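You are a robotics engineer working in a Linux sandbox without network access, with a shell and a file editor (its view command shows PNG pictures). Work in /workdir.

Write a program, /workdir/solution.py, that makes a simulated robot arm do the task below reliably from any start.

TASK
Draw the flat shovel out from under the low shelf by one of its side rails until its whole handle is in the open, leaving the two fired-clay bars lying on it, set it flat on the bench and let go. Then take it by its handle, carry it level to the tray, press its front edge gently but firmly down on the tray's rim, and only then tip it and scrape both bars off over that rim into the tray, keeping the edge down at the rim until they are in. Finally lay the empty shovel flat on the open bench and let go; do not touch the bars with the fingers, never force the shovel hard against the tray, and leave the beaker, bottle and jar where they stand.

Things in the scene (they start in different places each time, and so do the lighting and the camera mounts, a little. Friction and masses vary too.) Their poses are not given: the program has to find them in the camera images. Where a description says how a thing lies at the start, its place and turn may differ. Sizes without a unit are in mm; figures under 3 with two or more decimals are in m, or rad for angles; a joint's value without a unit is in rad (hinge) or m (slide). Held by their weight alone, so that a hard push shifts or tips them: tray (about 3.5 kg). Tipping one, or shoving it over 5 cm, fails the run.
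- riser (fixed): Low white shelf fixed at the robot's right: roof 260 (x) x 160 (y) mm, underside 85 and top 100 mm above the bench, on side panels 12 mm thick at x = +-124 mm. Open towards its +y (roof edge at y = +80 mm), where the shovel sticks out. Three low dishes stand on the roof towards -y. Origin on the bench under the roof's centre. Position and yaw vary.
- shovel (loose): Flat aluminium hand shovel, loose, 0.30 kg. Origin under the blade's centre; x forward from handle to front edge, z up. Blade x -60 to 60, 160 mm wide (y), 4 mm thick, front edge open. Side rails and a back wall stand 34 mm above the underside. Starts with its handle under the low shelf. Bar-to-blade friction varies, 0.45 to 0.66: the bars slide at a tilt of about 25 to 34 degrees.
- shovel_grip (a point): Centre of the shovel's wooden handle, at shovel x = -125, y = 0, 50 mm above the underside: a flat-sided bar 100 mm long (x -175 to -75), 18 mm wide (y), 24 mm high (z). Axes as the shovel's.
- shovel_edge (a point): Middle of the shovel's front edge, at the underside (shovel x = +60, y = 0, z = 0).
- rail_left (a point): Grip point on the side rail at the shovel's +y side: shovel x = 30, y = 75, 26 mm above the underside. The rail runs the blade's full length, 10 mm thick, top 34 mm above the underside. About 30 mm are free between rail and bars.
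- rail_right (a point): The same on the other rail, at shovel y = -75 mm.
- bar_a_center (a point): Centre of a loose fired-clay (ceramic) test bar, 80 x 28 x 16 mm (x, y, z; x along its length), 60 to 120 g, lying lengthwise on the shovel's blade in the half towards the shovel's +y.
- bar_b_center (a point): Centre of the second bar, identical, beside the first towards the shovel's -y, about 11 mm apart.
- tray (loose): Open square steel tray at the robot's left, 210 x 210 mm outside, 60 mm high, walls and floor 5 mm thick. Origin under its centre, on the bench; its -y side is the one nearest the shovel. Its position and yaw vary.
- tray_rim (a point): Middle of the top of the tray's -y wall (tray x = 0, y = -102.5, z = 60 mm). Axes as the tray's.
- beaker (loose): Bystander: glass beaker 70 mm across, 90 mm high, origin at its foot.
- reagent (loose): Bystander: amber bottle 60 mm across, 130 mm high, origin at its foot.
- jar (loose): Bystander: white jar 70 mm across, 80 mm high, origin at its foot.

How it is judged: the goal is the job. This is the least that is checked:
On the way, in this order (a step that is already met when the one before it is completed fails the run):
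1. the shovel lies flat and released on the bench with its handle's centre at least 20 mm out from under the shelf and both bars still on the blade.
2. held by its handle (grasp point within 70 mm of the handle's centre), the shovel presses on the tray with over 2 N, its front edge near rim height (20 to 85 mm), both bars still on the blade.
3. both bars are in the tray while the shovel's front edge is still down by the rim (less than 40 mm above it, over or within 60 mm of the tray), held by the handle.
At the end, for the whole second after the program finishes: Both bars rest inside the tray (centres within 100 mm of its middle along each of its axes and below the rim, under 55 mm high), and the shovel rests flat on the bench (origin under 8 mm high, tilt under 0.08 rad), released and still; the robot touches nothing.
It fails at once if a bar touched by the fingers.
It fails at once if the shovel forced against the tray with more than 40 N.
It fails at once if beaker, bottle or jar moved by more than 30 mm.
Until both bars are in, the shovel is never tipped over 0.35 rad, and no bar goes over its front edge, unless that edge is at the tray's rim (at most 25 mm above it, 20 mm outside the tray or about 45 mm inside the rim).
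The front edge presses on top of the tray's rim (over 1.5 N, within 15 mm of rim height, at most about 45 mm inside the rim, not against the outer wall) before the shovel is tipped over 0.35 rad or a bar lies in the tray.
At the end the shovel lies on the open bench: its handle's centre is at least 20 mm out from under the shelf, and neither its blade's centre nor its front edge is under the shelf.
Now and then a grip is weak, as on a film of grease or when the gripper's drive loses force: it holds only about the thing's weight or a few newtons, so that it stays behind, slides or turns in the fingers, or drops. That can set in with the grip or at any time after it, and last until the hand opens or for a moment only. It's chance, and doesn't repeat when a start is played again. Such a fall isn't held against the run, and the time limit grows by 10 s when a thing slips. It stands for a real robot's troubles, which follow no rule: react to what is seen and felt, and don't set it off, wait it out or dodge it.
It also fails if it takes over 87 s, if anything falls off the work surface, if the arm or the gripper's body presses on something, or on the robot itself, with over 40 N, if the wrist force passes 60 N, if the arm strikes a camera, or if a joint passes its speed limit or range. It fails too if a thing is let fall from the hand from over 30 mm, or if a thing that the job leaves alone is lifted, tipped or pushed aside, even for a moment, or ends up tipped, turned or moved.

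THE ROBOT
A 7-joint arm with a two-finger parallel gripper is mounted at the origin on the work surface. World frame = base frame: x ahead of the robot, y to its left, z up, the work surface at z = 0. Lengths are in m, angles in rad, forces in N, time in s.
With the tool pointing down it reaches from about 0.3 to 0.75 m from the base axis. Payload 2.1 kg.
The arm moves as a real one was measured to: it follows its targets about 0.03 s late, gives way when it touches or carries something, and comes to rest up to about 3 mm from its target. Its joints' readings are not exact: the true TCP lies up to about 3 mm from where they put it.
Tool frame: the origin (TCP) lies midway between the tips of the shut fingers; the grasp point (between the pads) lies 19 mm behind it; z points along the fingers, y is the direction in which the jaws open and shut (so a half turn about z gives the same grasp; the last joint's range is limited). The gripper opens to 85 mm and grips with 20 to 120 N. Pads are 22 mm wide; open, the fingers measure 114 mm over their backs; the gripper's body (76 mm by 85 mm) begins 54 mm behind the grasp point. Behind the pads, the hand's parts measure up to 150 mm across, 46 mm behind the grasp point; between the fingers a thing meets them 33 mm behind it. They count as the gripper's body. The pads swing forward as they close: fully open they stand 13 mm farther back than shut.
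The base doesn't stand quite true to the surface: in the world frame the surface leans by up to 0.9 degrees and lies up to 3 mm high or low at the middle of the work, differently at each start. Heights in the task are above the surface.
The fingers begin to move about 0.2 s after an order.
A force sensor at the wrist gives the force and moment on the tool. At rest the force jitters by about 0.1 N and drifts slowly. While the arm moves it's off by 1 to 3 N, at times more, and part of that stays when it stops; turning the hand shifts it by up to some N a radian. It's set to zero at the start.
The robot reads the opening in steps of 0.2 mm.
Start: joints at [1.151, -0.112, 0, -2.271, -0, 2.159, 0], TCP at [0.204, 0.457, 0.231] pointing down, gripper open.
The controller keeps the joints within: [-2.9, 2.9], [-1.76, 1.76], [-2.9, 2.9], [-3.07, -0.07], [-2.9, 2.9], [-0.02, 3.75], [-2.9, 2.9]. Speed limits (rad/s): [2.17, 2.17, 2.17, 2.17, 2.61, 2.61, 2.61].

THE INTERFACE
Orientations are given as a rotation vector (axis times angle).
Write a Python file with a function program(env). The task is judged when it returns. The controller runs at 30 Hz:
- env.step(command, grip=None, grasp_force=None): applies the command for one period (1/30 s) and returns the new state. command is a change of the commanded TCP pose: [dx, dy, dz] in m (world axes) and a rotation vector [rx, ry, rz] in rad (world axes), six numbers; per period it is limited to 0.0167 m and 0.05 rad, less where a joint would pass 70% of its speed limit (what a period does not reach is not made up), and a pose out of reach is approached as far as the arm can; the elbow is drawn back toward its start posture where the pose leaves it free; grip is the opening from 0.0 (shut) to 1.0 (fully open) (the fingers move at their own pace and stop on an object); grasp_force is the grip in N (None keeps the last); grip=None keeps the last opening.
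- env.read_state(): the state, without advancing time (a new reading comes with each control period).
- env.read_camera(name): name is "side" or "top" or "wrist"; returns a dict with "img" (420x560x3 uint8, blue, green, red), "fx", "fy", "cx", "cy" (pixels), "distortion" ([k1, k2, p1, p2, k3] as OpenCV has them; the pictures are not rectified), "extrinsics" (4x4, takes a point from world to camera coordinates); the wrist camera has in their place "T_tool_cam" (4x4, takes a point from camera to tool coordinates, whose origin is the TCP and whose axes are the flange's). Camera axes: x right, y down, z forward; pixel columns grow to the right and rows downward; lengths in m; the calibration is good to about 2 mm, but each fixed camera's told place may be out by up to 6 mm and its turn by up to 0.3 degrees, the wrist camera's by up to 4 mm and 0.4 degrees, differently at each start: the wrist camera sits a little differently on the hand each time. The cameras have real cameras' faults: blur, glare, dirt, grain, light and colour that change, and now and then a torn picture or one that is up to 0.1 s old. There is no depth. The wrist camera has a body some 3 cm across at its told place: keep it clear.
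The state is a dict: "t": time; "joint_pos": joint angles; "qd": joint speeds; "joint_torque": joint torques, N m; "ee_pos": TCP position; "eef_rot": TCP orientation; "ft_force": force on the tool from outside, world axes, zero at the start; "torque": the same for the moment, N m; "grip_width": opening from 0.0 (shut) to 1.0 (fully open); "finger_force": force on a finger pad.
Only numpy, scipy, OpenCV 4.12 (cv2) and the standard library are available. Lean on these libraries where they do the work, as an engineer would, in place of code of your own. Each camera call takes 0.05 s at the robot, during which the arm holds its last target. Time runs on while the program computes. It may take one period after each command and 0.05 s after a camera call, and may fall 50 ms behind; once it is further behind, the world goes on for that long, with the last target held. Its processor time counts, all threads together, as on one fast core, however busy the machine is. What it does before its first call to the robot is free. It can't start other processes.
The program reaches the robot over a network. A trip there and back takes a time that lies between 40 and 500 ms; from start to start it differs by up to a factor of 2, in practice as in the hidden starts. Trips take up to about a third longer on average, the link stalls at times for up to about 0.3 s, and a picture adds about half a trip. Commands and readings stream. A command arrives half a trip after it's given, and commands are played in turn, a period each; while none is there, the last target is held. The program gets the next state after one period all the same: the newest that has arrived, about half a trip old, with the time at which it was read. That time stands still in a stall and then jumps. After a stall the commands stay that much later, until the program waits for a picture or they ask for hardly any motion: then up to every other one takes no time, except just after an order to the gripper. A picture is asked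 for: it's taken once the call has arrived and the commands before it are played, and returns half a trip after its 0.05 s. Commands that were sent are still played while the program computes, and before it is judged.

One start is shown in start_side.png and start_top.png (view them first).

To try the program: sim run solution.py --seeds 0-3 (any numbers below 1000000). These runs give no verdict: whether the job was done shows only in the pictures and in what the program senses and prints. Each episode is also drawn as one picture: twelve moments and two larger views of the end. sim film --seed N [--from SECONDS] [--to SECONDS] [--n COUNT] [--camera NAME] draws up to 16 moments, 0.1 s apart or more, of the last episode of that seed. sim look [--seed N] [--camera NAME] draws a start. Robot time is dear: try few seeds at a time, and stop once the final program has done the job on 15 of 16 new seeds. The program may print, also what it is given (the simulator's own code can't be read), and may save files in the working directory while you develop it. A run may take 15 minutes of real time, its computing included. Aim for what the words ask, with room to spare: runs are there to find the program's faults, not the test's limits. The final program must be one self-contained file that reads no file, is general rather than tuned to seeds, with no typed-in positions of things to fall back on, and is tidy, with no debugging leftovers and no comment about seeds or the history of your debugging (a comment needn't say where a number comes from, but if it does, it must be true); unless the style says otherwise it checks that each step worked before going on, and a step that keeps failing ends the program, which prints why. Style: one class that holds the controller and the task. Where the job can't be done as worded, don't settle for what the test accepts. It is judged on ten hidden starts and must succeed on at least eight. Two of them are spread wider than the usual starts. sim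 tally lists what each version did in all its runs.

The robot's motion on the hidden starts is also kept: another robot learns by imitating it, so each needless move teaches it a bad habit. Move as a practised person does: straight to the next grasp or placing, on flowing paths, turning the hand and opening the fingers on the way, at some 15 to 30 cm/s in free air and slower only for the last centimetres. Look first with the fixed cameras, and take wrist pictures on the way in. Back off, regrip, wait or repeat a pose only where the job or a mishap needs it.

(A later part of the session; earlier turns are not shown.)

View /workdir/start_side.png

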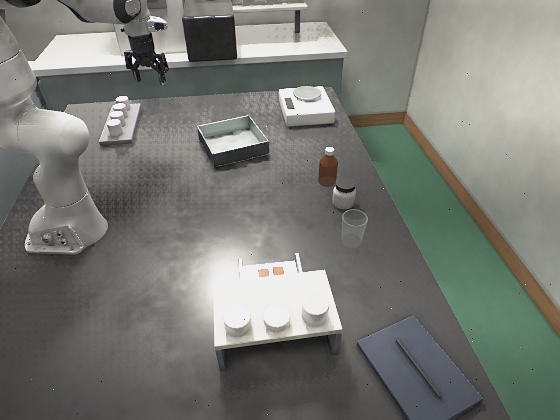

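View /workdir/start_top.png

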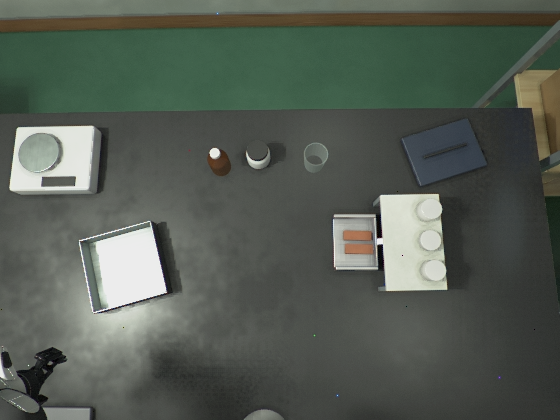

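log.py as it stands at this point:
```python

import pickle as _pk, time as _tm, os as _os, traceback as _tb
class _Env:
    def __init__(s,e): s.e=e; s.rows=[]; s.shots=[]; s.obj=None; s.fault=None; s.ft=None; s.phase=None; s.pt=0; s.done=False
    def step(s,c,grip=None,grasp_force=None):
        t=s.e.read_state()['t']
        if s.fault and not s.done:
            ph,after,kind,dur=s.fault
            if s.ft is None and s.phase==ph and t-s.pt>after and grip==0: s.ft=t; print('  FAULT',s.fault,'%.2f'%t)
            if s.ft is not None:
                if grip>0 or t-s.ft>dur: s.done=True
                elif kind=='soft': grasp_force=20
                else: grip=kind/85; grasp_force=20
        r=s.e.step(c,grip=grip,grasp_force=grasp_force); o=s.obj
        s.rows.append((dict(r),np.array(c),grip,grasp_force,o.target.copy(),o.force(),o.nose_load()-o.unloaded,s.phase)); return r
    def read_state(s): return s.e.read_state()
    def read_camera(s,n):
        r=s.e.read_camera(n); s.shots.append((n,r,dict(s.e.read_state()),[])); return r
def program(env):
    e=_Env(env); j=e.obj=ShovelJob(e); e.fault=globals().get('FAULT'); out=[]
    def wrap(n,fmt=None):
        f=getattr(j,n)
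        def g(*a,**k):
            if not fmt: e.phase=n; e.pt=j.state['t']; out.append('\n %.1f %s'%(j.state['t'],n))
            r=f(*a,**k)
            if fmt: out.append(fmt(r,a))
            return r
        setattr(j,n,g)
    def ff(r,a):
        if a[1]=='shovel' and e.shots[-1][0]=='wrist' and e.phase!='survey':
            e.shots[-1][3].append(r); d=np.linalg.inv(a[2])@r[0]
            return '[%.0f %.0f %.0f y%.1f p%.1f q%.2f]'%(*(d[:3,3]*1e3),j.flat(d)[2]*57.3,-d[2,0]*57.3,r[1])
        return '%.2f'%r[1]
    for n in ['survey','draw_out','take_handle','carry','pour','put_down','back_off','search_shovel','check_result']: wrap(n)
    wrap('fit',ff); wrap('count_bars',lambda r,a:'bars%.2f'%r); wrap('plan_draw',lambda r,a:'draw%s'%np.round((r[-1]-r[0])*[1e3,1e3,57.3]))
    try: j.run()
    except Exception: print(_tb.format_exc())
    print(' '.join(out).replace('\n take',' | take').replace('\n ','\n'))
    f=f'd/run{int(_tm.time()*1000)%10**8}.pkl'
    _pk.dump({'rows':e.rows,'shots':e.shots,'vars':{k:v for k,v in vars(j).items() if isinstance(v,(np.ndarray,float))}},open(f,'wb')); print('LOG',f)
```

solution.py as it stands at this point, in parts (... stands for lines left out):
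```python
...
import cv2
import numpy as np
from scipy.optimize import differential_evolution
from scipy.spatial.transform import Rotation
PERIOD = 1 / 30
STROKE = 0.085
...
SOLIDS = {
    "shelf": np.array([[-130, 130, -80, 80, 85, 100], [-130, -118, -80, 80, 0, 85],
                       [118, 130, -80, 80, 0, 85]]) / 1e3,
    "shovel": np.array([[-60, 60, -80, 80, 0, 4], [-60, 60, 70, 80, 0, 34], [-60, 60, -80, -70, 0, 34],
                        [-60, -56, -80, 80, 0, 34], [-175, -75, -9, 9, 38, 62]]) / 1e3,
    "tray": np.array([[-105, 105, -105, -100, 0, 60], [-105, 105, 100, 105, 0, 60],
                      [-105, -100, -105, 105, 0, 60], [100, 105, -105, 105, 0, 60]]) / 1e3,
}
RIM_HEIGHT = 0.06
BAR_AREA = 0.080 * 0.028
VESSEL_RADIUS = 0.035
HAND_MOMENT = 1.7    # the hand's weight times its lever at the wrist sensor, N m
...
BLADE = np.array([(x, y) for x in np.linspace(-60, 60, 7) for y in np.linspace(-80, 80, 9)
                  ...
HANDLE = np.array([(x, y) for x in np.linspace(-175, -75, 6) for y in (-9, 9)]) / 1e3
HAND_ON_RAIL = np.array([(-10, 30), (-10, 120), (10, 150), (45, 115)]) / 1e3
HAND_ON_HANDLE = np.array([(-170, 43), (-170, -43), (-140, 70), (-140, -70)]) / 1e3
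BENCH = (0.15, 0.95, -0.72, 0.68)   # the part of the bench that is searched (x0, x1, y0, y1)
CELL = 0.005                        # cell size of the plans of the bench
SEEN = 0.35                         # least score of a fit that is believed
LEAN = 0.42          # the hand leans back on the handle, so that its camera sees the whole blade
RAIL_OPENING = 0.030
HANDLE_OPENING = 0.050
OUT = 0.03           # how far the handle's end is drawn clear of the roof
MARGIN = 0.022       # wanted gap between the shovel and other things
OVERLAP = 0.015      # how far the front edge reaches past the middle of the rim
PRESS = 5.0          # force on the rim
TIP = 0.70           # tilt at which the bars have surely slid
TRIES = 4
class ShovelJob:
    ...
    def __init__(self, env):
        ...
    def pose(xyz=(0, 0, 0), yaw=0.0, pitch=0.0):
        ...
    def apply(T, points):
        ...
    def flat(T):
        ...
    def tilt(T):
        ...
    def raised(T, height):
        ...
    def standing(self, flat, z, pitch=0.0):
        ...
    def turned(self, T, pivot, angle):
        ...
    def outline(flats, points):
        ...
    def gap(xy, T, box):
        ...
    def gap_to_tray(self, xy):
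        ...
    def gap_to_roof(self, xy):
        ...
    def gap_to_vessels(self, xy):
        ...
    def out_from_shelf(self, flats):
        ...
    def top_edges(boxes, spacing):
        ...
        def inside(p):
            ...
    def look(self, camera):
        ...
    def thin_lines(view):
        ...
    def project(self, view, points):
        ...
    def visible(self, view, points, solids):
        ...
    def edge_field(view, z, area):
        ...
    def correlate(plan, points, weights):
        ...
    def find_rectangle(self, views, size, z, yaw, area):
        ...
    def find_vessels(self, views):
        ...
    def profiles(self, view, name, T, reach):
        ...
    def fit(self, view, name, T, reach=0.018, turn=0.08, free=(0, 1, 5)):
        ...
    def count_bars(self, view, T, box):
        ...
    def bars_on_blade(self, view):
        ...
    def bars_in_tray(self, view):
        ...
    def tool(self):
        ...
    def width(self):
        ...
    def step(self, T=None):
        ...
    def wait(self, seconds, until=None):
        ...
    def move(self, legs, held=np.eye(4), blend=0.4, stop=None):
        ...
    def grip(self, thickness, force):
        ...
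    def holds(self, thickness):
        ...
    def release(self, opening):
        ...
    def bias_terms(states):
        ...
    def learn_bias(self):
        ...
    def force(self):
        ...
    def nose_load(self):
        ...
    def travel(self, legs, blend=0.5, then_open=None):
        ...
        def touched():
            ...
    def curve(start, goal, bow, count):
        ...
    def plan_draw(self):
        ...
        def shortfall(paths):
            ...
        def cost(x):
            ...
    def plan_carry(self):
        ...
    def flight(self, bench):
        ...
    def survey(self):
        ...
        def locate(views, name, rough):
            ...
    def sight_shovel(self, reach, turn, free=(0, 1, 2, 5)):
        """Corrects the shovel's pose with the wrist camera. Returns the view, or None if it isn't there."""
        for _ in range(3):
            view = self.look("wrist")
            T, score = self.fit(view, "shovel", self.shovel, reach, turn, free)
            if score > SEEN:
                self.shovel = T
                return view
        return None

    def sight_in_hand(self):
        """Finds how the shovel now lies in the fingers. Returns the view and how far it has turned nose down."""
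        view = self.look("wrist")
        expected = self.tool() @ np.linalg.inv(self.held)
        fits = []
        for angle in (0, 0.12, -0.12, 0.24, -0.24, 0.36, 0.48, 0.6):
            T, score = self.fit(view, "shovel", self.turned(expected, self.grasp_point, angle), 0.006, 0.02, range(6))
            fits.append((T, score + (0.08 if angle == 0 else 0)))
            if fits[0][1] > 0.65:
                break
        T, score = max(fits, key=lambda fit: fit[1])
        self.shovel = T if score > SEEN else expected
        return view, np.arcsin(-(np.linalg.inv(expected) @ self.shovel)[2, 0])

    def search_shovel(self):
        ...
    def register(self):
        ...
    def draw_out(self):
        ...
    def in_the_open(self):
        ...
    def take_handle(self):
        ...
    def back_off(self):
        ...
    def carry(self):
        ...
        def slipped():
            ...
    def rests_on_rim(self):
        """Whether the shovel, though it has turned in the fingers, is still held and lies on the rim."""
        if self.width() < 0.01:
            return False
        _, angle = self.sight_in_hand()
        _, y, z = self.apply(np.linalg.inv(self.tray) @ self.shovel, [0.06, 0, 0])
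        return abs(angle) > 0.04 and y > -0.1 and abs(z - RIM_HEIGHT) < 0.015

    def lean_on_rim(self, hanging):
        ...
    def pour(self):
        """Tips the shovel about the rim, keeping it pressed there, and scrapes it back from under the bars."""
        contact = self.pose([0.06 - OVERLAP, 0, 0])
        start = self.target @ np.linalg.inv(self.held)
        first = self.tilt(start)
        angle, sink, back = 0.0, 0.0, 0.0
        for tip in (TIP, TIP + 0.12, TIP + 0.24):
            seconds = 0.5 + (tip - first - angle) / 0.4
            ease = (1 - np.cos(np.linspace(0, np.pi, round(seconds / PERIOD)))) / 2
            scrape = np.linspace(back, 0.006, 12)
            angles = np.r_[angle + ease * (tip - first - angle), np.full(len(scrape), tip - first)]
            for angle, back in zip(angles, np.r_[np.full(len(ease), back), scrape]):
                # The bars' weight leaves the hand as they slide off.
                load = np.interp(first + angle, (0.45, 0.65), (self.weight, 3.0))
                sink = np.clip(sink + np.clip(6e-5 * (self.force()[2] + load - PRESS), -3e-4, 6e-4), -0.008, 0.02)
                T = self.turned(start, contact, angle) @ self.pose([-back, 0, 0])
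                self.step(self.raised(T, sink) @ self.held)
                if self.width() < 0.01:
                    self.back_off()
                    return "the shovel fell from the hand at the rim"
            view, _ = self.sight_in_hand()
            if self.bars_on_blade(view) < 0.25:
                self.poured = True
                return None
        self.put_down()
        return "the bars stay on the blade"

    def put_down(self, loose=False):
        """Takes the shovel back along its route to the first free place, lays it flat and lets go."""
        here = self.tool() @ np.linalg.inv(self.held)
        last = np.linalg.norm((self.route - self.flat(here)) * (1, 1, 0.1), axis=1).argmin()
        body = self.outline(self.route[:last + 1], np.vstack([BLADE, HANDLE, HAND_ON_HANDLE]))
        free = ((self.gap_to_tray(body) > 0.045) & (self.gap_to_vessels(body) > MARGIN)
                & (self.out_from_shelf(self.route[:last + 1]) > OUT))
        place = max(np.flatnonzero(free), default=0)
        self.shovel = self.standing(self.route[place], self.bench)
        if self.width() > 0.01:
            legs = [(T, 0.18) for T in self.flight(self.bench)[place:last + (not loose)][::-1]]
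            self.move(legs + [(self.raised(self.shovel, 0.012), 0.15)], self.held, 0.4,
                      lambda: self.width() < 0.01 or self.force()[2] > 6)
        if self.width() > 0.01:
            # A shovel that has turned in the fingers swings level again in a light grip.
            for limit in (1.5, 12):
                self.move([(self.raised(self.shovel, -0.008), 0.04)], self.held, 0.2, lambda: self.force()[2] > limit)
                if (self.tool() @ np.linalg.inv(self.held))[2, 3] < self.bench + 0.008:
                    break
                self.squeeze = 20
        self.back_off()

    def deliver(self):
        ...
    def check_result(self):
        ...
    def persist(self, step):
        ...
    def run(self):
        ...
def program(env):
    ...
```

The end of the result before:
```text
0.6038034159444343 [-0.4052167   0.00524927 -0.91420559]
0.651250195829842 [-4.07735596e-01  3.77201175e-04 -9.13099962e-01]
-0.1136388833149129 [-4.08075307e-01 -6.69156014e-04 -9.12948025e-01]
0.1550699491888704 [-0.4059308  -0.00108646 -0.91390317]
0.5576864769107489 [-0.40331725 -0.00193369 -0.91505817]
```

```bash
cd /workdir; cat solution.py log.py > dev.py; sim run dev.py --seeds 20-27 | grep -v drawn; sim tally | tail -3
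```

```text
seed 20: ran (22.0 s, 0.97 s of it while the program computed)
  peaks (forces smoothed over 0.04 s; joint_speed as a share of its limit): {'wrist_N': 11.63, 'joint_speed': 0.69}
  printed:
    Done: both bars are in the tray and the shovel lies on the open bench.
    
    0.0 survey 0.93 0.84 0.71 0.55 0.70 0.85 0.70 0.85 
    0.3 draw_out [3 -1 3 y-0.2 p-0.0 q0.87] draw[ -3. 133. -24.] [0 1 0 y-0.0 p-0.0 q0.78] 
    8.1 take_handle [-2 -1 -2 y0.4 p-0.0 q0.62] bars2.21 
    10.9 carry 
    13.7 pour [1 6 -8 y0.4 p-0.7 q0.48] [9 1 -5 y0.7 p-5.0 q0.52] [-5 1 -9 y0.7 p3.1 q0.40] [13 -0 4 y-0.9 p-5.2 q0.38] [-1 1 -4 y-0.4 p-6.5 q0.39] [-0 -5 10 y-1.2 p0.7 q0.30] [11 -6 6 y0.3 p-2.9 q0.25] [1 4 3 y-0.5 p-0.4 q0.09] bars0.00 
    16.4 put_down 
    19.1 back_off [0 -1 -1 y-0.3 p-0.0 q0.76] 
    20.4 check_result bars2.23
    LOG d/run18503155.pkl
seed 21: ran (23.3 s, 0.72 s of it while the program computed)
  peaks (forces smoothed over 0.04 s; joint_speed as a share of its limit): {'wrist_N': 11.65, 'joint_speed': 0.54}
  printed:
    Done: both bars are in the tray and the shovel lies on the open bench.
    
    0.0 survey 0.90 0.91 0.63 0.45 0.67 0.89 0.68 0.89 
    0.3 draw_out [-6 3 5 y0.2 p-0.0 q0.84] draw[ 31. 131.   0.] [1 1 0 y0.3 p-0.0 q0.76] 
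    8.0 take_handle [-2 -1 -1 y-0.4 p-0.0 q0.79] bars2.22 
    11.2 carry 
    15.0 pour [4 7 -9 y1.3 p-3.4 q0.52] [10 3 -6 y0.3 p-5.8 q0.59] [-7 1 -12 y0.9 p6.4 q0.47] [14 2 5 y-0.5 p-7.5 q0.53] [-4 -0 -8 y0.6 p-2.5 q0.45] [-0 -3 8 y-1.3 p-1.1 q0.29] [7 -4 6 y-1.7 p-1.4 q0.30] [-1 1 4 y1.3 p-0.6 q0.21] bars0.00 
    17.8 put_down 
    20.4 back_off [-0 -1 -2 y0.2 p-0.0 q0.83] 
    21.8 check_result bars2.18
    LOG d/run18504423.pkl
seed 22: ran (24.56 s, 0.67 s of it while the program computed)
  peaks (forces smoothed over 0.04 s; joint_speed as a share of its limit): {'wrist_N': 9.44, 'joint_speed': 0.69}
  printed:
    Done: both bars are in the tray and the shovel lies on the open bench.
    
    0.0 survey 0.87 0.88 0.61 0.69 0.66 0.85 0.66 0.85 
    0.3 draw_out [0 -4 -1 y0.3 p-0.0 q0.75] draw[-18. 134.   0.] [1 -1 0 y0.4 p-0.0 q0.73] 
    8.9 take_handle [-0 -1 1 y0.5 p-0.0 q0.79] bars2.25 
    11.7 carry 
    15.7 pour [1 -3 -5 y-0.5 p-0.3 q0.52] [8 2 -6 y-0.7 p-2.7 q0.56] [-6 -3 -4 y-0.3 p4.0 q0.43] [12 0 6 y-0.7 p-5.5 q0.45] [-5 -3 2 y0.0 p-1.4 q0.42] [4 -3 6 y-1.2 p-0.5 q0.31] [7 -1 4 y0.8 p0.4 q0.33] [2 1 1 y0.9 p-1.3 q0.19] bars0.00 
    18.5 put_down 
    21.3 back_off [0 -1 -2 y-0.2 p-0.0 q0.79] 
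    23.1 check_result bars2.23
    LOG d/run18503833.pkl
seed 23: ran (23.16 s, 0.68 s of it while the program computed)
  peaks (forces smoothed over 0.04 s; joint_speed as a share of its limit): {'wrist_N': 10.29, 'joint_speed': 0.54}
  printed:
    Done: both bars are in the tray and the shovel lies on the open bench.
    
    0.0 survey 0.91 0.87 0.57 0.60 0.68 0.83 0.68 0.83 
    0.2 draw_out [3 -0 9 y0.0 p-0.0 q0.69] draw[ 29. 132.   0.] [1 -1 0 y-0.3 p-0.0 q0.71] 
    8.1 take_handle [-3 -2 -3 y0.2 p-0.0 q0.61] bars2.29 
    10.8 carry 
    14.6 pour [1 1 3 y1.2 p-1.0 q0.43] [-2 4 -1 y-2.0 p-1.5 q0.34] [-6 1 -10 y1.5 p5.7 q0.42] [8 0 -1 y-2.2 p-8.2 q0.31] [-5 -5 -7 y1.5 p0.7 q0.31] [5 -2 5 y-0.5 p-1.3 q0.26] [3 5 -10 y1.5 p0.7 q0.22] [3 1 -1 y1.0 p-1.4 q0.22] bars0.00 
    17.4 put_down 
    20.1 back_off [-0 -0 -2 y-0.2 p-0.0 q0.63] 
    21.7 check_result bars2.19
    LOG d/run18503854.pkl
seed 24: ran (22.18 s, 0.79 s of it while the program computed)
  peaks (forces smoothed over 0.04 s; joint_speed as a share of its limit): {'wrist_N': 10.4, 'joint_speed': 0.58}
  printed:
    Done: both bars are in the tray and the shovel lies on the open bench.
    
    0.0 survey 0.90 0.72 0.57 0.57 0.69 0.87 0.69 0.87 
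    0.3 draw_out [-6 -2 -4 y-0.5 p-0.0 q0.67] draw[  7. 140.   0.] [-0 -0 0 y0.2 p-0.0 q0.69] 
    8.2 take_handle [-2 2 2 y0.1 p-0.0 q0.45] bars1.52 
    10.9 carry 
    14.0 pour [0 1 2 y0.2 p-1.8 q0.66] bars0.01 
    16.7 put_down 
    19.2 back_off [0 1 2 y0.1 p-0.0 q0.69] 
    20.5 check_result bars2.10
    LOG d/run18537097.pkl
seed 25: ran (23.94 s, 0.6 s of it while the program computed)
  peaks (forces smoothed over 0.04 s; joint_speed as a share of its limit): {'wrist_N': 7.76, 'joint_speed': 0.63}
  printed:
    Done: both bars are in the tray and the shovel lies on the open bench.
    
    0.0 survey 0.91 0.90 0.53 0.58 0.74 0.86 0.74 0.86 
    0.3 draw_out [-4 -1 3 y0.0 p-0.0 q0.86] draw[  1. 145.   0.] [0 3 0 y0.1 p-0.0 q0.87] 
    8.3 take_handle [-1 2 0 y-0.4 p-0.0 q0.72] bars2.21 
    11.5 carry 
    15.7 pour [2 -3 -6 y0.3 p-1.9 q0.47] [11 3 -4 y0.3 p-8.3 q0.62] [-2 2 -7 y1.6 p-0.1 q0.37] [10 1 7 y-0.1 p-6.2 q0.50] [-7 -5 -3 y1.2 p3.0 q0.39] [9 -7 -3 y-0.8 p-2.3 q0.30] [13 -7 3 y-0.6 p-3.0 q0.28] [1 4 -1 y1.1 p-0.9 q0.16] bars0.00 
    18.5 put_down 
    21.1 back_off [0 1 -2 y0.6 p-0.0 q0.84] 
    22.5 check_result bars2.16
    LOG d/run18541184.pkl
seed 26: ran (22.05 s, 0.7 s of it while the program computed)
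  peaks (forces smoothed over 0.04 s; joint_speed as a share of its limit): {'wrist_N': 8.15, 'joint_speed': 0.54}
  printed:
    Done: both bars are in the tray and the shovel lies on the open bench.
    
    0.0 survey 0.92 0.74 0.60 0.63 0.73 0.80 0.73 0.80 
    0.2 draw_out [-8 -8 -1 y0.0 p-0.0 q0.78] draw[ -9. 140.   0.] [1 0 0 y-0.1 p-0.0 q0.72] 
    7.8 take_handle [-1 0 -2 y-0.2 p-0.0 q0.69] bars1.98 
    10.6 carry 
    13.8 pour [2 5 -5 y0.5 p-1.5 q0.55] [9 0 -5 y-0.4 p-4.3 q0.55] [-6 -0 -8 y-0.1 p5.4 q0.47] [19 -0 7 y0.3 p-14.4 q0.53] [-11 6 -5 y0.3 p9.3 q0.38] [19 -8 -1 y-2.6 p-6.2 q0.34] [-0 -9 6 y-2.2 p-2.2 q0.23] [6 -1 2 y-0.1 p-2.3 q0.16] bars0.00 
    16.6 put_down 
    19.3 back_off [0 0 -1 y-0.0 p-0.0 q0.70] 
    20.6 check_result bars2.33
    LOG d/run18538459.pkl
seed 27: ran (23.68 s, 0.71 s of it while the program computed)
  peaks (forces smoothed over 0.04 s; joint_speed as a share of its limit): {'wrist_N': 15.08, 'joint_speed': 0.58}
  printed:
    Done: both bars are in the tray and the shovel lies on the open bench.
    
    0.0 survey 0.90 0.90 0.51 0.62 0.72 0.91 0.72 0.91 
    0.3 draw_out [2 2 -1 y-0.0 p-0.0 q0.80] draw[ 16. 134.   0.] [-1 -6 0 y-0.2 p-0.0 q0.80] 
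    8.5 take_handle [-0 -3 1 y1.2 p-0.0 q0.83] bars2.23 
    11.3 carry 
    15.2 pour [1 -4 -8 y-0.8 p-0.5 q0.52] [12 2 -6 y-0.7 p-8.3 q0.62] [-4 -0 -10 y-0.3 p2.0 q0.47] [11 0 7 y-0.6 p-7.1 q0.52] [-10 -1 -3 y-0.6 p6.3 q0.41] [8 6 4 y1.3 p-0.4 q0.28] [8 7 1 y0.2 p0.2 q0.25] [5 3 -8 y0.3 p-0.0 q0.17] bars0.00 
    18.1 put_down 
    20.7 back_off [-0 -2 1 y-0.7 p-0.0 q0.83] 
    22.2 check_result bars2.22
    LOG d/run18541026.pkl
8 run
version 4, dev.py: 4 runs, on seeds 0,3,10,19; peak wrist force 8 N, highest fall 16 mm, largest shift of a thing to be left alone 0 mm
version 5, dev.py: 8 runs, on seeds 20-27; peak wrist force 15 N, highest fall 15 mm, largest shift of a thing to be left alone 0 mm
The program as it stands hasn't run.
```

```bash
cd /workdir; sim tally;  python3 show.py d/run18541026.pkl 10 23; sim film --seed 27 --from 14.5 --to 21 --n 16 --camera side
```

View /workdir/pics/shots.png

View /workdir/pics/plot.png

```text
version 1, probe.py: 2 runs, on seeds 0-1; peak wrist force 0 N, highest fall 0 mm, largest shift of a thing to be left alone 0 mm
version 2, probe.py: 18 runs, on seeds 2-19; peak wrist force 0 N, highest fall 0 mm, largest shift of a thing to be left alone 0 mm
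version 3, dev.py: 2 runs, on seeds 0,3; peak wrist force 42 N, highest fall 11 mm, largest shift of a thing to be left alone 0 mm
version 4, dev.py: 4 runs, on seeds 0,3,10,19; peak wrist force 8 N, highest fall 16 mm, largest shift of a thing to be left alone 0 mm
version 5, dev.py: 8 runs, on seeds 20-27; peak wrist force 15 N, highest fall 15 mm, largest shift of a thing to be left alone 0 mm
The program as it stands hasn't run.
picture: /workdir/pics/part_0_27.png
```

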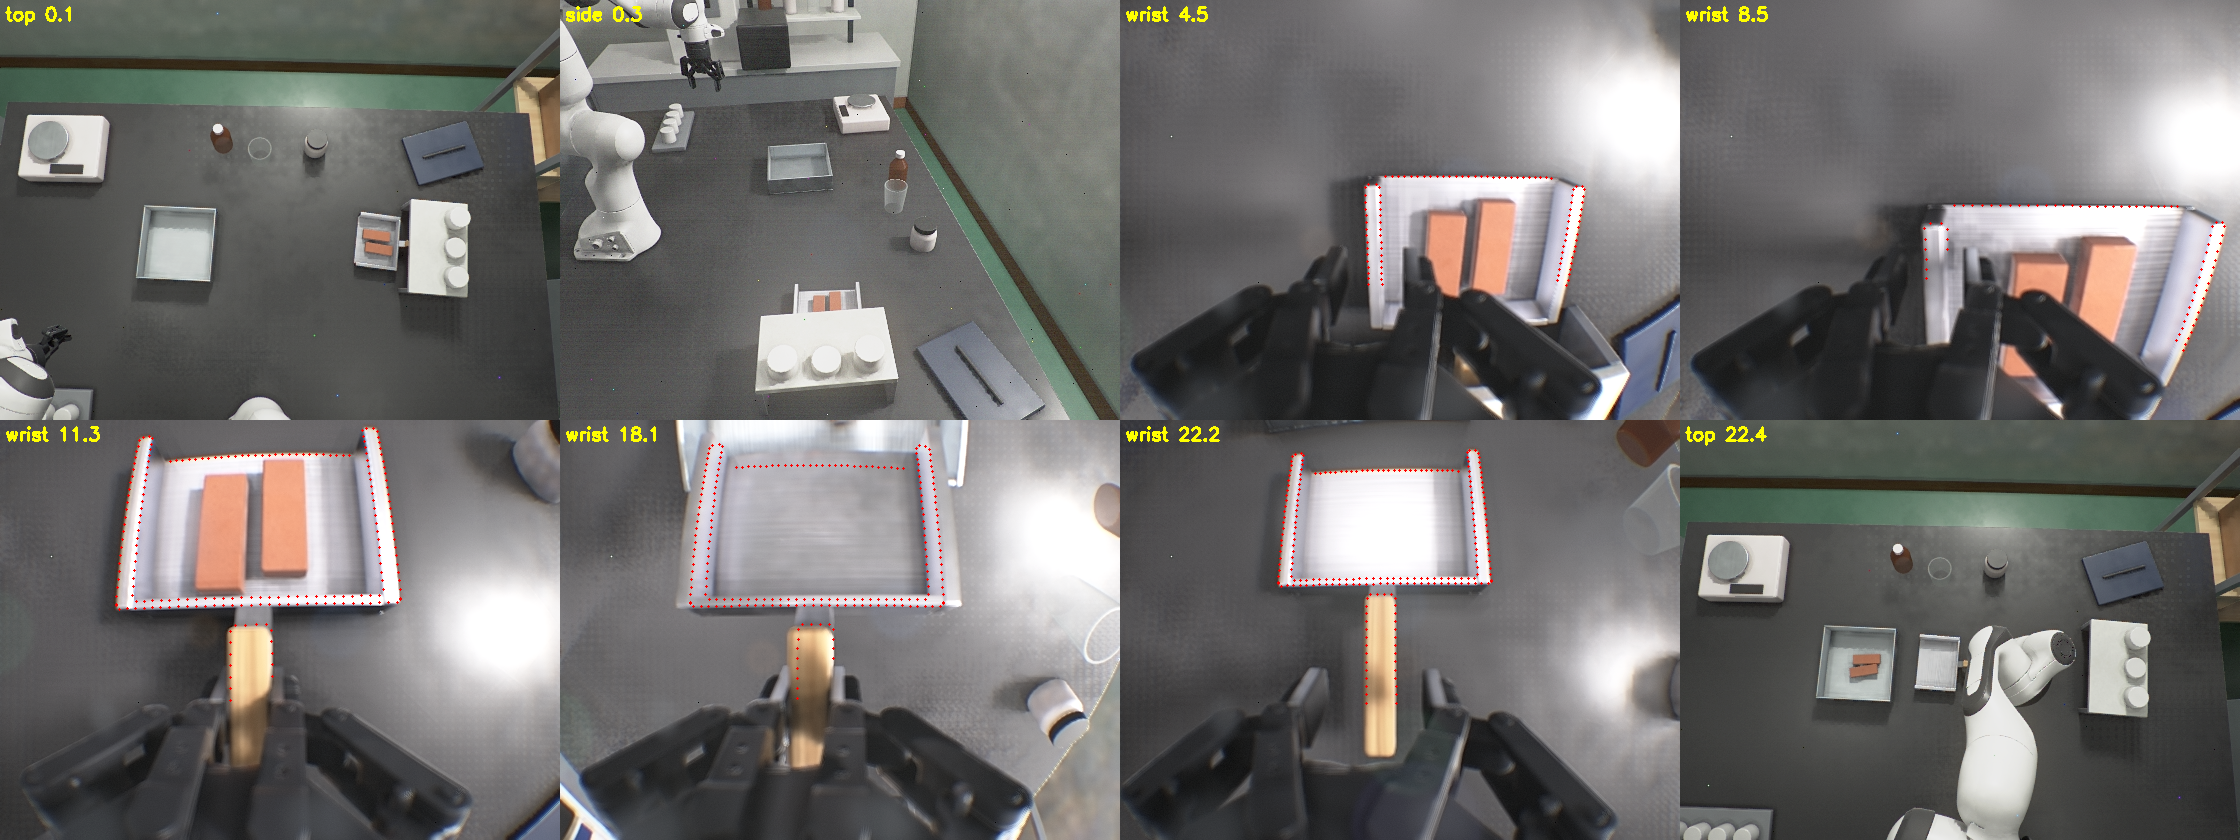

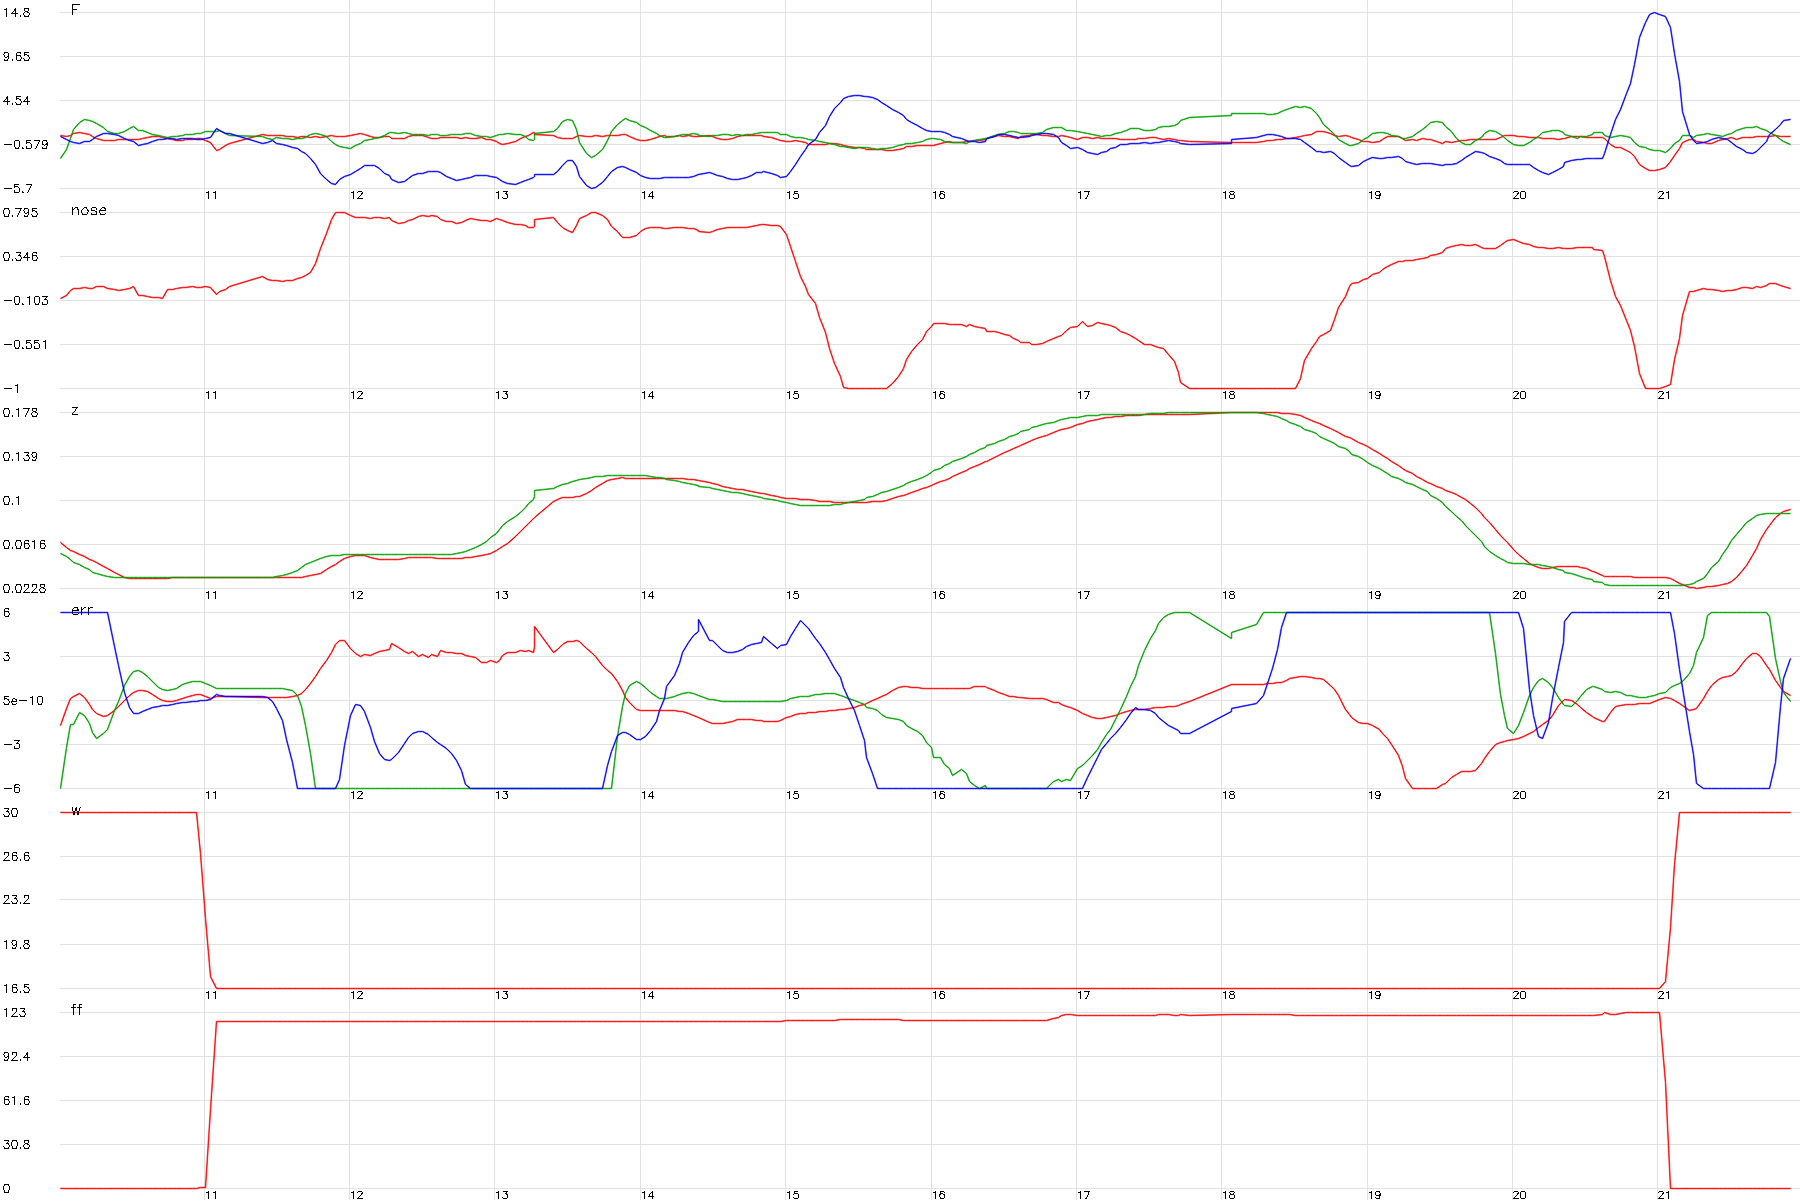

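```bash
cd /workdir; python3 - <<'E'
s=open('solution.py').read()
def R(a,b):
    global s
    assert s.count(a)==1,a
    s=s.replace(a,b)
R('''            view, _ = self.sight_in_hand()
            if self.bars_on_blade(view) < 0.25:''','''            view = self.look("wrist")
            self.shovel = self.tool() @ np.linalg.inv(self.held)
            if self.bars_on_blade(view) < 0.25:''')
R("for limit in (1.5, 12):","for limit in (-0.5, 12):")
R("-0.008), 0.04)]","-0.006), 0.03)]")
R('''Returns the view and how far''','''Returns how far''')
R("return view, np.arcsin","return np.arcsin")
R("_, angle = self.sight_in_hand()","angle = self.sight_in_hand()")
open('solution.py','w').write(s)
s=open('log.py').read()
R("r=s.e.step(c,grip=grip,grasp_force=grasp_force); o=s.obj","""r=dict(s.e.step(c,grip=grip,grasp_force=grasp_force)); o=s.obj
        if s.ft is not None and o.squeeze and (not s.done or t-s.ft<s.fault[3]+.6):
            if s.fault[2]!='soft' and s.fault[2]>19 and t-s.ft>.5: r['grip_width']=0.
            elif r['grip_width']>.05: r['finger_force']=o.squeeze""")
open('log.py','w').write(s)
E
cat > fr.sh <<'E'
#!/bin/bash
# name fault seeds
(cat solution.py; echo "FAULT=$2"; cat log.py) > dev_$1.py; sim run dev_$1.py --seeds $3 | grep -v -E "drawn|printed|^ *$| run$"
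E
chmod +x fr.sh
./fr.sh a "('carry',0.0,17.9,99)" 21 > o1 & ./fr.sh b "('carry',1.7,17.9,99)" 25 > o2 & ./fr.sh c "('pour',0.6,17.9,99)" 22 > o3 & ./fr.sh d "('draw_out',6.0,10.3,99)" 26 > o4; wait; cat o1 o2 o3 o4; sim tally | tail -5
```

```text
seed 21: ran (28.71 s, 0.9 s of it while the program computed)
  peaks (forces smoothed over 0.04 s; joint_speed as a share of its limit): {'wrist_N': 9.31, 'joint_speed': 0.54}
      FAULT ('carry', 0.0, 17.9, 99) 11.47
    14.8 s: the shovel slipped while it was carried
    Done: both bars are in the tray and the shovel lies on the open bench.
    0.0 survey 0.90 0.91 0.63 0.45 0.67 0.89 0.68 0.89 
    0.3 draw_out [-6 3 5 y0.1 p-0.0 q0.84] draw[ 31. 131.   0.] [1 1 0 y0.3 p-0.0 q0.77] 
    8.2 take_handle [-2 -1 -0 y-0.4 p-0.0 q0.79] bars2.23 
    11.4 carry [-7 -0 -12 y0.1 p6.2 q0.80] 
    12.2 put_down 
    13.5 back_off [-0 0 -1 y0.5 p-0.0 q0.83] 
    14.8 take_handle [0 -1 1 y0.0 p-0.0 q0.78] bars2.29 
    16.7 carry 
    20.4 pour bars0.00 
    23.2 put_down 
    25.8 back_off [0 -1 -2 y-0.0 p-0.0 q0.83] 
    27.2 check_result bars2.12
    LOG d/run18633731.pkl
seed 25: ran (22.09 s, 1.01 s of it while the program computed)
  peaks (forces smoothed over 0.04 s; joint_speed as a share of its limit): {'wrist_N': 10.15, 'joint_speed': 0.63}
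      FAULT ('carry', 1.7, 17.9, 99) 13.45
    17.0 s: the shovel slipped while it was carried
    Stopped: the two bars are no longer on the blade, and the fingers may not touch them.
    0.0 survey 0.91 0.90 0.53 0.58 0.74 0.86 0.74 0.86 
    0.3 draw_out [-4 -1 3 y0.0 p-0.0 q0.86] draw[  1. 145.   0.] [0 3 0 y0.1 p-0.0 q0.87] 
    8.9 take_handle [-1 2 0 y-0.4 p-0.0 q0.72] bars2.22 
    11.7 carry [2 -3 -9 y-0.4 p-1.0 q0.21] [5 -5 -0 y-1.1 p-0.5 q0.18] [-0 -2 0 y2.9 p0.2 q0.15] [-11 6 -7 y1.2 p4.0 q0.36] [-4 -4 -3 y1.2 p1.4 q0.15] [-4 1 -9 y0.6 p1.8 q0.64] [4 -3 -7 y-0.6 p0.0 q0.49] [9 -4 6 y-0.7 p-5.5 q0.50] 
    14.0 put_down 
    15.7 back_off [-2 1 -2 y1.2 p-0.0 q0.77] 
    17.0 take_handle [-0 2 0 y-0.5 p-0.0 q0.68] bars0.66 bars0.55 bars0.66 bars0.55 bars0.66 
    19.5 back_off [-0 -1 0 y0.5 p-0.0 q0.78]
    LOG d/run18629024.pkl
seed 22: ran (24.63 s, 0.87 s of it while the program computed)
  peaks (forces smoothed over 0.04 s; joint_speed as a share of its limit): {'wrist_N': 5.75, 'joint_speed': 0.69}
      FAULT ('pour', 0.6, 17.9, 99) 16.56
    Done: both bars are in the tray and the shovel lies on the open bench.
    0.0 survey 0.87 0.88 0.61 0.69 0.66 0.85 0.66 0.85 
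    0.3 draw_out [0 -4 -1 y0.3 p-0.0 q0.75] draw[-18. 134.   0.] [1 -1 0 y0.3 p-0.0 q0.72] 
    9.1 take_handle [-0 -1 1 y0.5 p-0.0 q0.79] bars2.25 
    11.9 carry 
    15.9 pour bars0.00 
    18.7 put_down 
    21.3 back_off [4 -1 -2 y-0.1 p-0.0 q0.79] 
    23.1 check_result bars2.14
    LOG d/run18628119.pkl
seed 26: ran (29.91 s, 1.07 s of it while the program computed)
  peaks (forces smoothed over 0.04 s; joint_speed as a share of its limit): {'wrist_N': 6.86, 'joint_speed': 0.68}
      FAULT ('draw_out', 6.0, 10.3, 99) 6.28
    10.7 s: the handle is still too near the shelf
    Done: both bars are in the tray and the shovel lies on the open bench.
    0.0 survey 0.92 0.74 0.60 0.63 0.73 0.80 0.73 0.80 
    0.2 draw_out [-8 -8 -1 y0.0 p-0.0 q0.78] draw[ -9. 140.   0.] [2 6 0 y0.0 p-0.0 q0.16] [-0 6 0 y-0.0 p-0.0 q0.11] [-2 6 0 y-0.5 p-0.0 q0.10] 
    8.3 search_shovel [1 -4 -1 y4.4 p-0.0 q0.83] 
    10.7 draw_out [0 -2 -0 y0.1 p-0.0 q0.70] draw[-6. 90.  0.] [1 -1 0 y-0.1 p-0.0 q0.71] 
    15.5 take_handle [-0 0 -1 y-0.2 p-0.0 q0.69] bars2.01 
    18.3 carry 
    21.4 pour bars0.00 
    24.1 put_down 
    26.8 back_off [0 0 -1 y-0.0 p-0.0 q0.70] 
    28.4 check_result bars2.29
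    LOG d/run18636855.pkl
version 6, dev_c.py: 1 runs, on seeds 22; peak wrist force 6 N, highest fall 15 mm, largest shift of a thing to be left alone 0 mm
version 7, dev_b.py: 1 runs, on seeds 25; peak wrist force 10 N, highest fall 11 mm, largest shift of a thing to be left alone 0 mm
version 8, dev_a.py: 1 runs, on seeds 21; peak wrist force 9 N, highest fall 16 mm, largest shift of a thing to be left alone 0 mm
version 9, dev_d.py: 1 runs, on seeds 26; peak wrist force 7 N, highest fall 16 mm, largest shift of a thing to be left alone 0 mm
The program as it stands hasn't run.
```

```bash
cd /workdir; python3 show.py d/run18629024.pkl 11 20; sim film --seed 25 --from 13.3 --to 16.3 --n 16 --camera wrist
```

View /workdir/pics/plot.png

```text
picture: /workdir/pics/part_1_25.png
```

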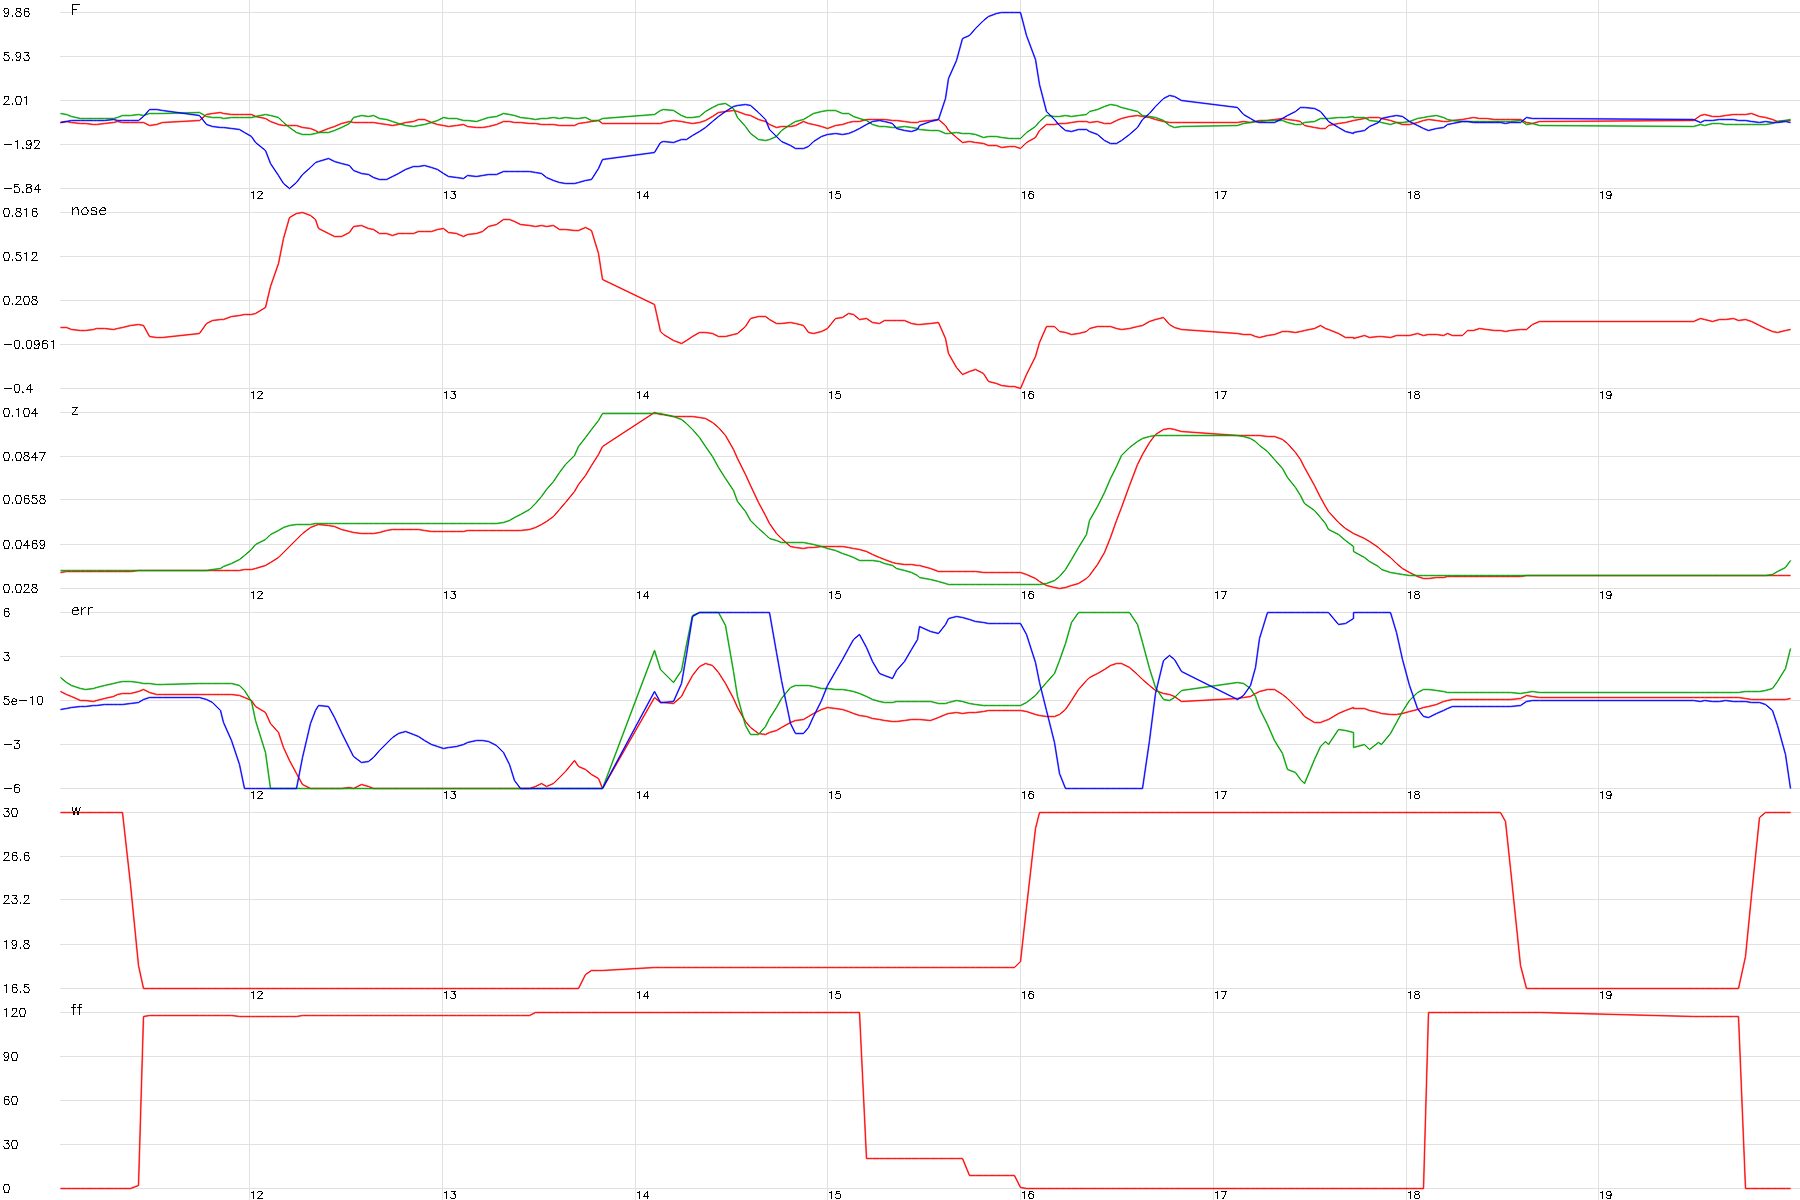

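```bash
cd /workdir; python3 - <<'E'
s=open('solution.py').read()
def R(a,b):
    global s
    assert s.count(a)==1,a
    s=s.replace(a,b)
R('''        if self.width() < 0.01:
            return False
        angle =''','''        meant = self.flat(self.tool() @ np.linalg.inv(self.held))
        if self.width() < 0.01 or self.gap_to_tray(self.outline(meant, BLADE)) > 0:
            return False
        angle =''')
R('''(self.gap_to_tray(body) > 0.045)''','''(self.gap_to_tray(body) > (0.015 if loose else 0.045))''')
R('''            legs = [(T, 0.18) for T in self.flight(self.bench)[place:last + (not loose)][::-1]]
            self.move(legs + [(self.raised(self.shovel, 0.012), 0.15)], self.held, 0.4,
                      lambda: self.width() < 0.01 or self.force()[2] > 6)
''','''            legs = [(T, 0.18) for T in self.flight(self.bench)[place + loose:last + 1 - loose][::-1]]
            self.move(legs + [(self.raised(self.shovel, 0.012), 0.25 if loose else 0.15)], self.held,
                      0.15 if loose else 0.4, lambda: self.width() < 0.01 or self.force()[2] > 6)
''')
open('solution.py','w').write(s)
E
./fr.sh a "('carry',0.9,25,99)" 21 > o1 & ./fr.sh b "('carry',1.7,17.9,99)" 25 > o2 & ./fr.sh c "('pour',2.2,25,99)" 22 > o3 & ./fr.sh d "('carry',2.4,17.9,99)" 26 > o4; wait; cat o1 o2 o3 o4; sim tally | tail -5; ls -t pics | head -5
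```

```text
seed 21: ran (24.73 s, 0.87 s of it while the program computed)
  peaks (forces smoothed over 0.04 s; joint_speed as a share of its limit): {'wrist_N': 5.7, 'joint_speed': 0.55}
      FAULT ('carry', 0.9, 25, 99) 12.27
    14.2 s: the shovel slipped while it was carried
    17.4 s: the grip on the handle did not take
    20.4 s: the grip on the handle did not take
    23.4 s: the grip on the handle did not take
    Stopped: the grip on the handle did not take, after 4 tries.
    0.0 survey 0.90 0.91 0.63 0.45 0.67 0.89 0.68 0.89 
    0.3 draw_out [-6 3 5 y0.1 p-0.0 q0.84] draw[ 31. 131.   0.] [1 1 0 y0.5 p-0.0 q0.76] 
    8.2 take_handle [-2 -1 -0 y-0.3 p-0.0 q0.80] bars2.21 
    11.4 carry 
    12.6 put_down 
    12.8 back_off [-4 0 -1 y0.5 p-0.0 q0.82] 
    14.2 take_handle 
    16.0 back_off [0 -1 -0 y0.2 p-0.0 q0.81] 
    17.4 take_handle 
    19.0 back_off [0 -1 0 y0.2 p-0.0 q0.81] 
    20.4 take_handle 
    22.0 back_off [0 -1 -0 y0.2 p-0.0 q0.81]
    LOG d/run18715593.pkl
seed 25: ran (21.21 s, 0.97 s of it while the program computed)
  peaks (forces smoothed over 0.04 s; joint_speed as a share of its limit): {'wrist_N': 7.95, 'joint_speed': 0.63}
      FAULT ('carry', 1.7, 17.9, 99) 13.09
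    15.9 s: the shovel slipped while it was carried
    Stopped: the two bars are no longer on the blade, and the fingers may not touch them.
    0.0 survey 0.91 0.90 0.53 0.58 0.74 0.86 0.74 0.86 
    0.3 draw_out [-4 -1 3 y0.0 p-0.0 q0.86] draw[  1. 145.   0.] [0 3 0 y0.0 p-0.0 q0.86] 
    8.6 take_handle [-1 2 0 y-0.3 p-0.0 q0.73] bars2.18 
    11.4 carry 
    13.5 put_down 
    14.6 back_off [-2 2 -2 y0.8 p-0.0 q0.77] 
    15.9 take_handle [-0 2 0 y-0.5 p-0.0 q0.68] bars1.08 bars1.02 bars1.08 bars1.00 bars1.08 
    18.5 back_off [-0 -1 0 y0.5 p-0.0 q0.77]
    LOG d/run18711995.pkl
seed 22: ran (22.2 s, 0.91 s of it while the program computed)
  peaks (forces smoothed over 0.04 s; joint_speed as a share of its limit): {'wrist_N': 5.71, 'joint_speed': 0.69}
      FAULT ('pour', 2.2, 25, 99) 18.07
    Stopped: the top camera does not show both bars in the tray.
    0.0 survey 0.87 0.88 0.61 0.69 0.66 0.85 0.66 0.85 
    0.3 draw_out [-0 -4 -1 y0.3 p-0.0 q0.75] draw[-18. 134.   0.] [1 -1 0 y0.3 p-0.0 q0.73] 
    9.0 take_handle [-0 -1 1 y0.4 p-0.0 q0.79] bars2.25 
    11.8 carry 
    15.8 pour bars0.05 
    18.6 put_down 
    18.6 back_off [-20 -11 1 y2.2 p-0.0 q0.40] 
    20.2 check_result bars0.00 bars0.00 bars0.00
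    LOG d/run18713548.pkl
seed 26: ran (23.87 s, 0.8 s of it while the program computed)
  peaks (forces smoothed over 0.04 s; joint_speed as a share of its limit): {'wrist_N': 19.3, 'joint_speed': 0.54}
      FAULT ('carry', 2.4, 17.9, 99) 13.16
    Done: both bars are in the tray and the shovel lies on the open bench.
    0.0 survey 0.92 0.74 0.60 0.63 0.73 0.80 0.73 0.80 
    0.2 draw_out [-8 -8 -1 y0.0 p-0.0 q0.78] draw[ -9. 140.   0.] [1 0 0 y-0.1 p-0.0 q0.70] 
    7.9 take_handle [-1 0 -2 y-0.3 p-0.0 q0.69] bars1.97 
    10.7 carry [3 0 10 y0.5 p-4.9 q0.78] 
    16.0 pour bars0.00 
    18.8 put_down 
    21.0 back_off [1 -15 -1 y9.2 p-0.0 q0.75] 
    22.3 check_result bars2.35
    LOG d/run18714405.pkl
version 10, dev_b.py: 1 runs, on seeds 25; peak wrist force 8 N, highest fall 11 mm, largest shift of a thing to be left alone 0 mm
version 11, dev_c.py: 1 runs, on seeds 22; peak wrist force 6 N, highest fall 15 mm, largest shift of a thing to be left alone 0 mm
version 12, dev_d.py: 1 runs, on seeds 26; peak wrist force 19 N, highest fall 12 mm, largest shift of a thing to be left alone 0 mm
version 13, dev_a.py: 1 runs, on seeds 21; peak wrist force 6 N, highest fall 9 mm, largest shift of a thing to be left alone 0 mm
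The program as it stands hasn't run.
film_39_21.png
film_42_26.png
film_40_22.png
film_41_25.png
part_1_25.png
```

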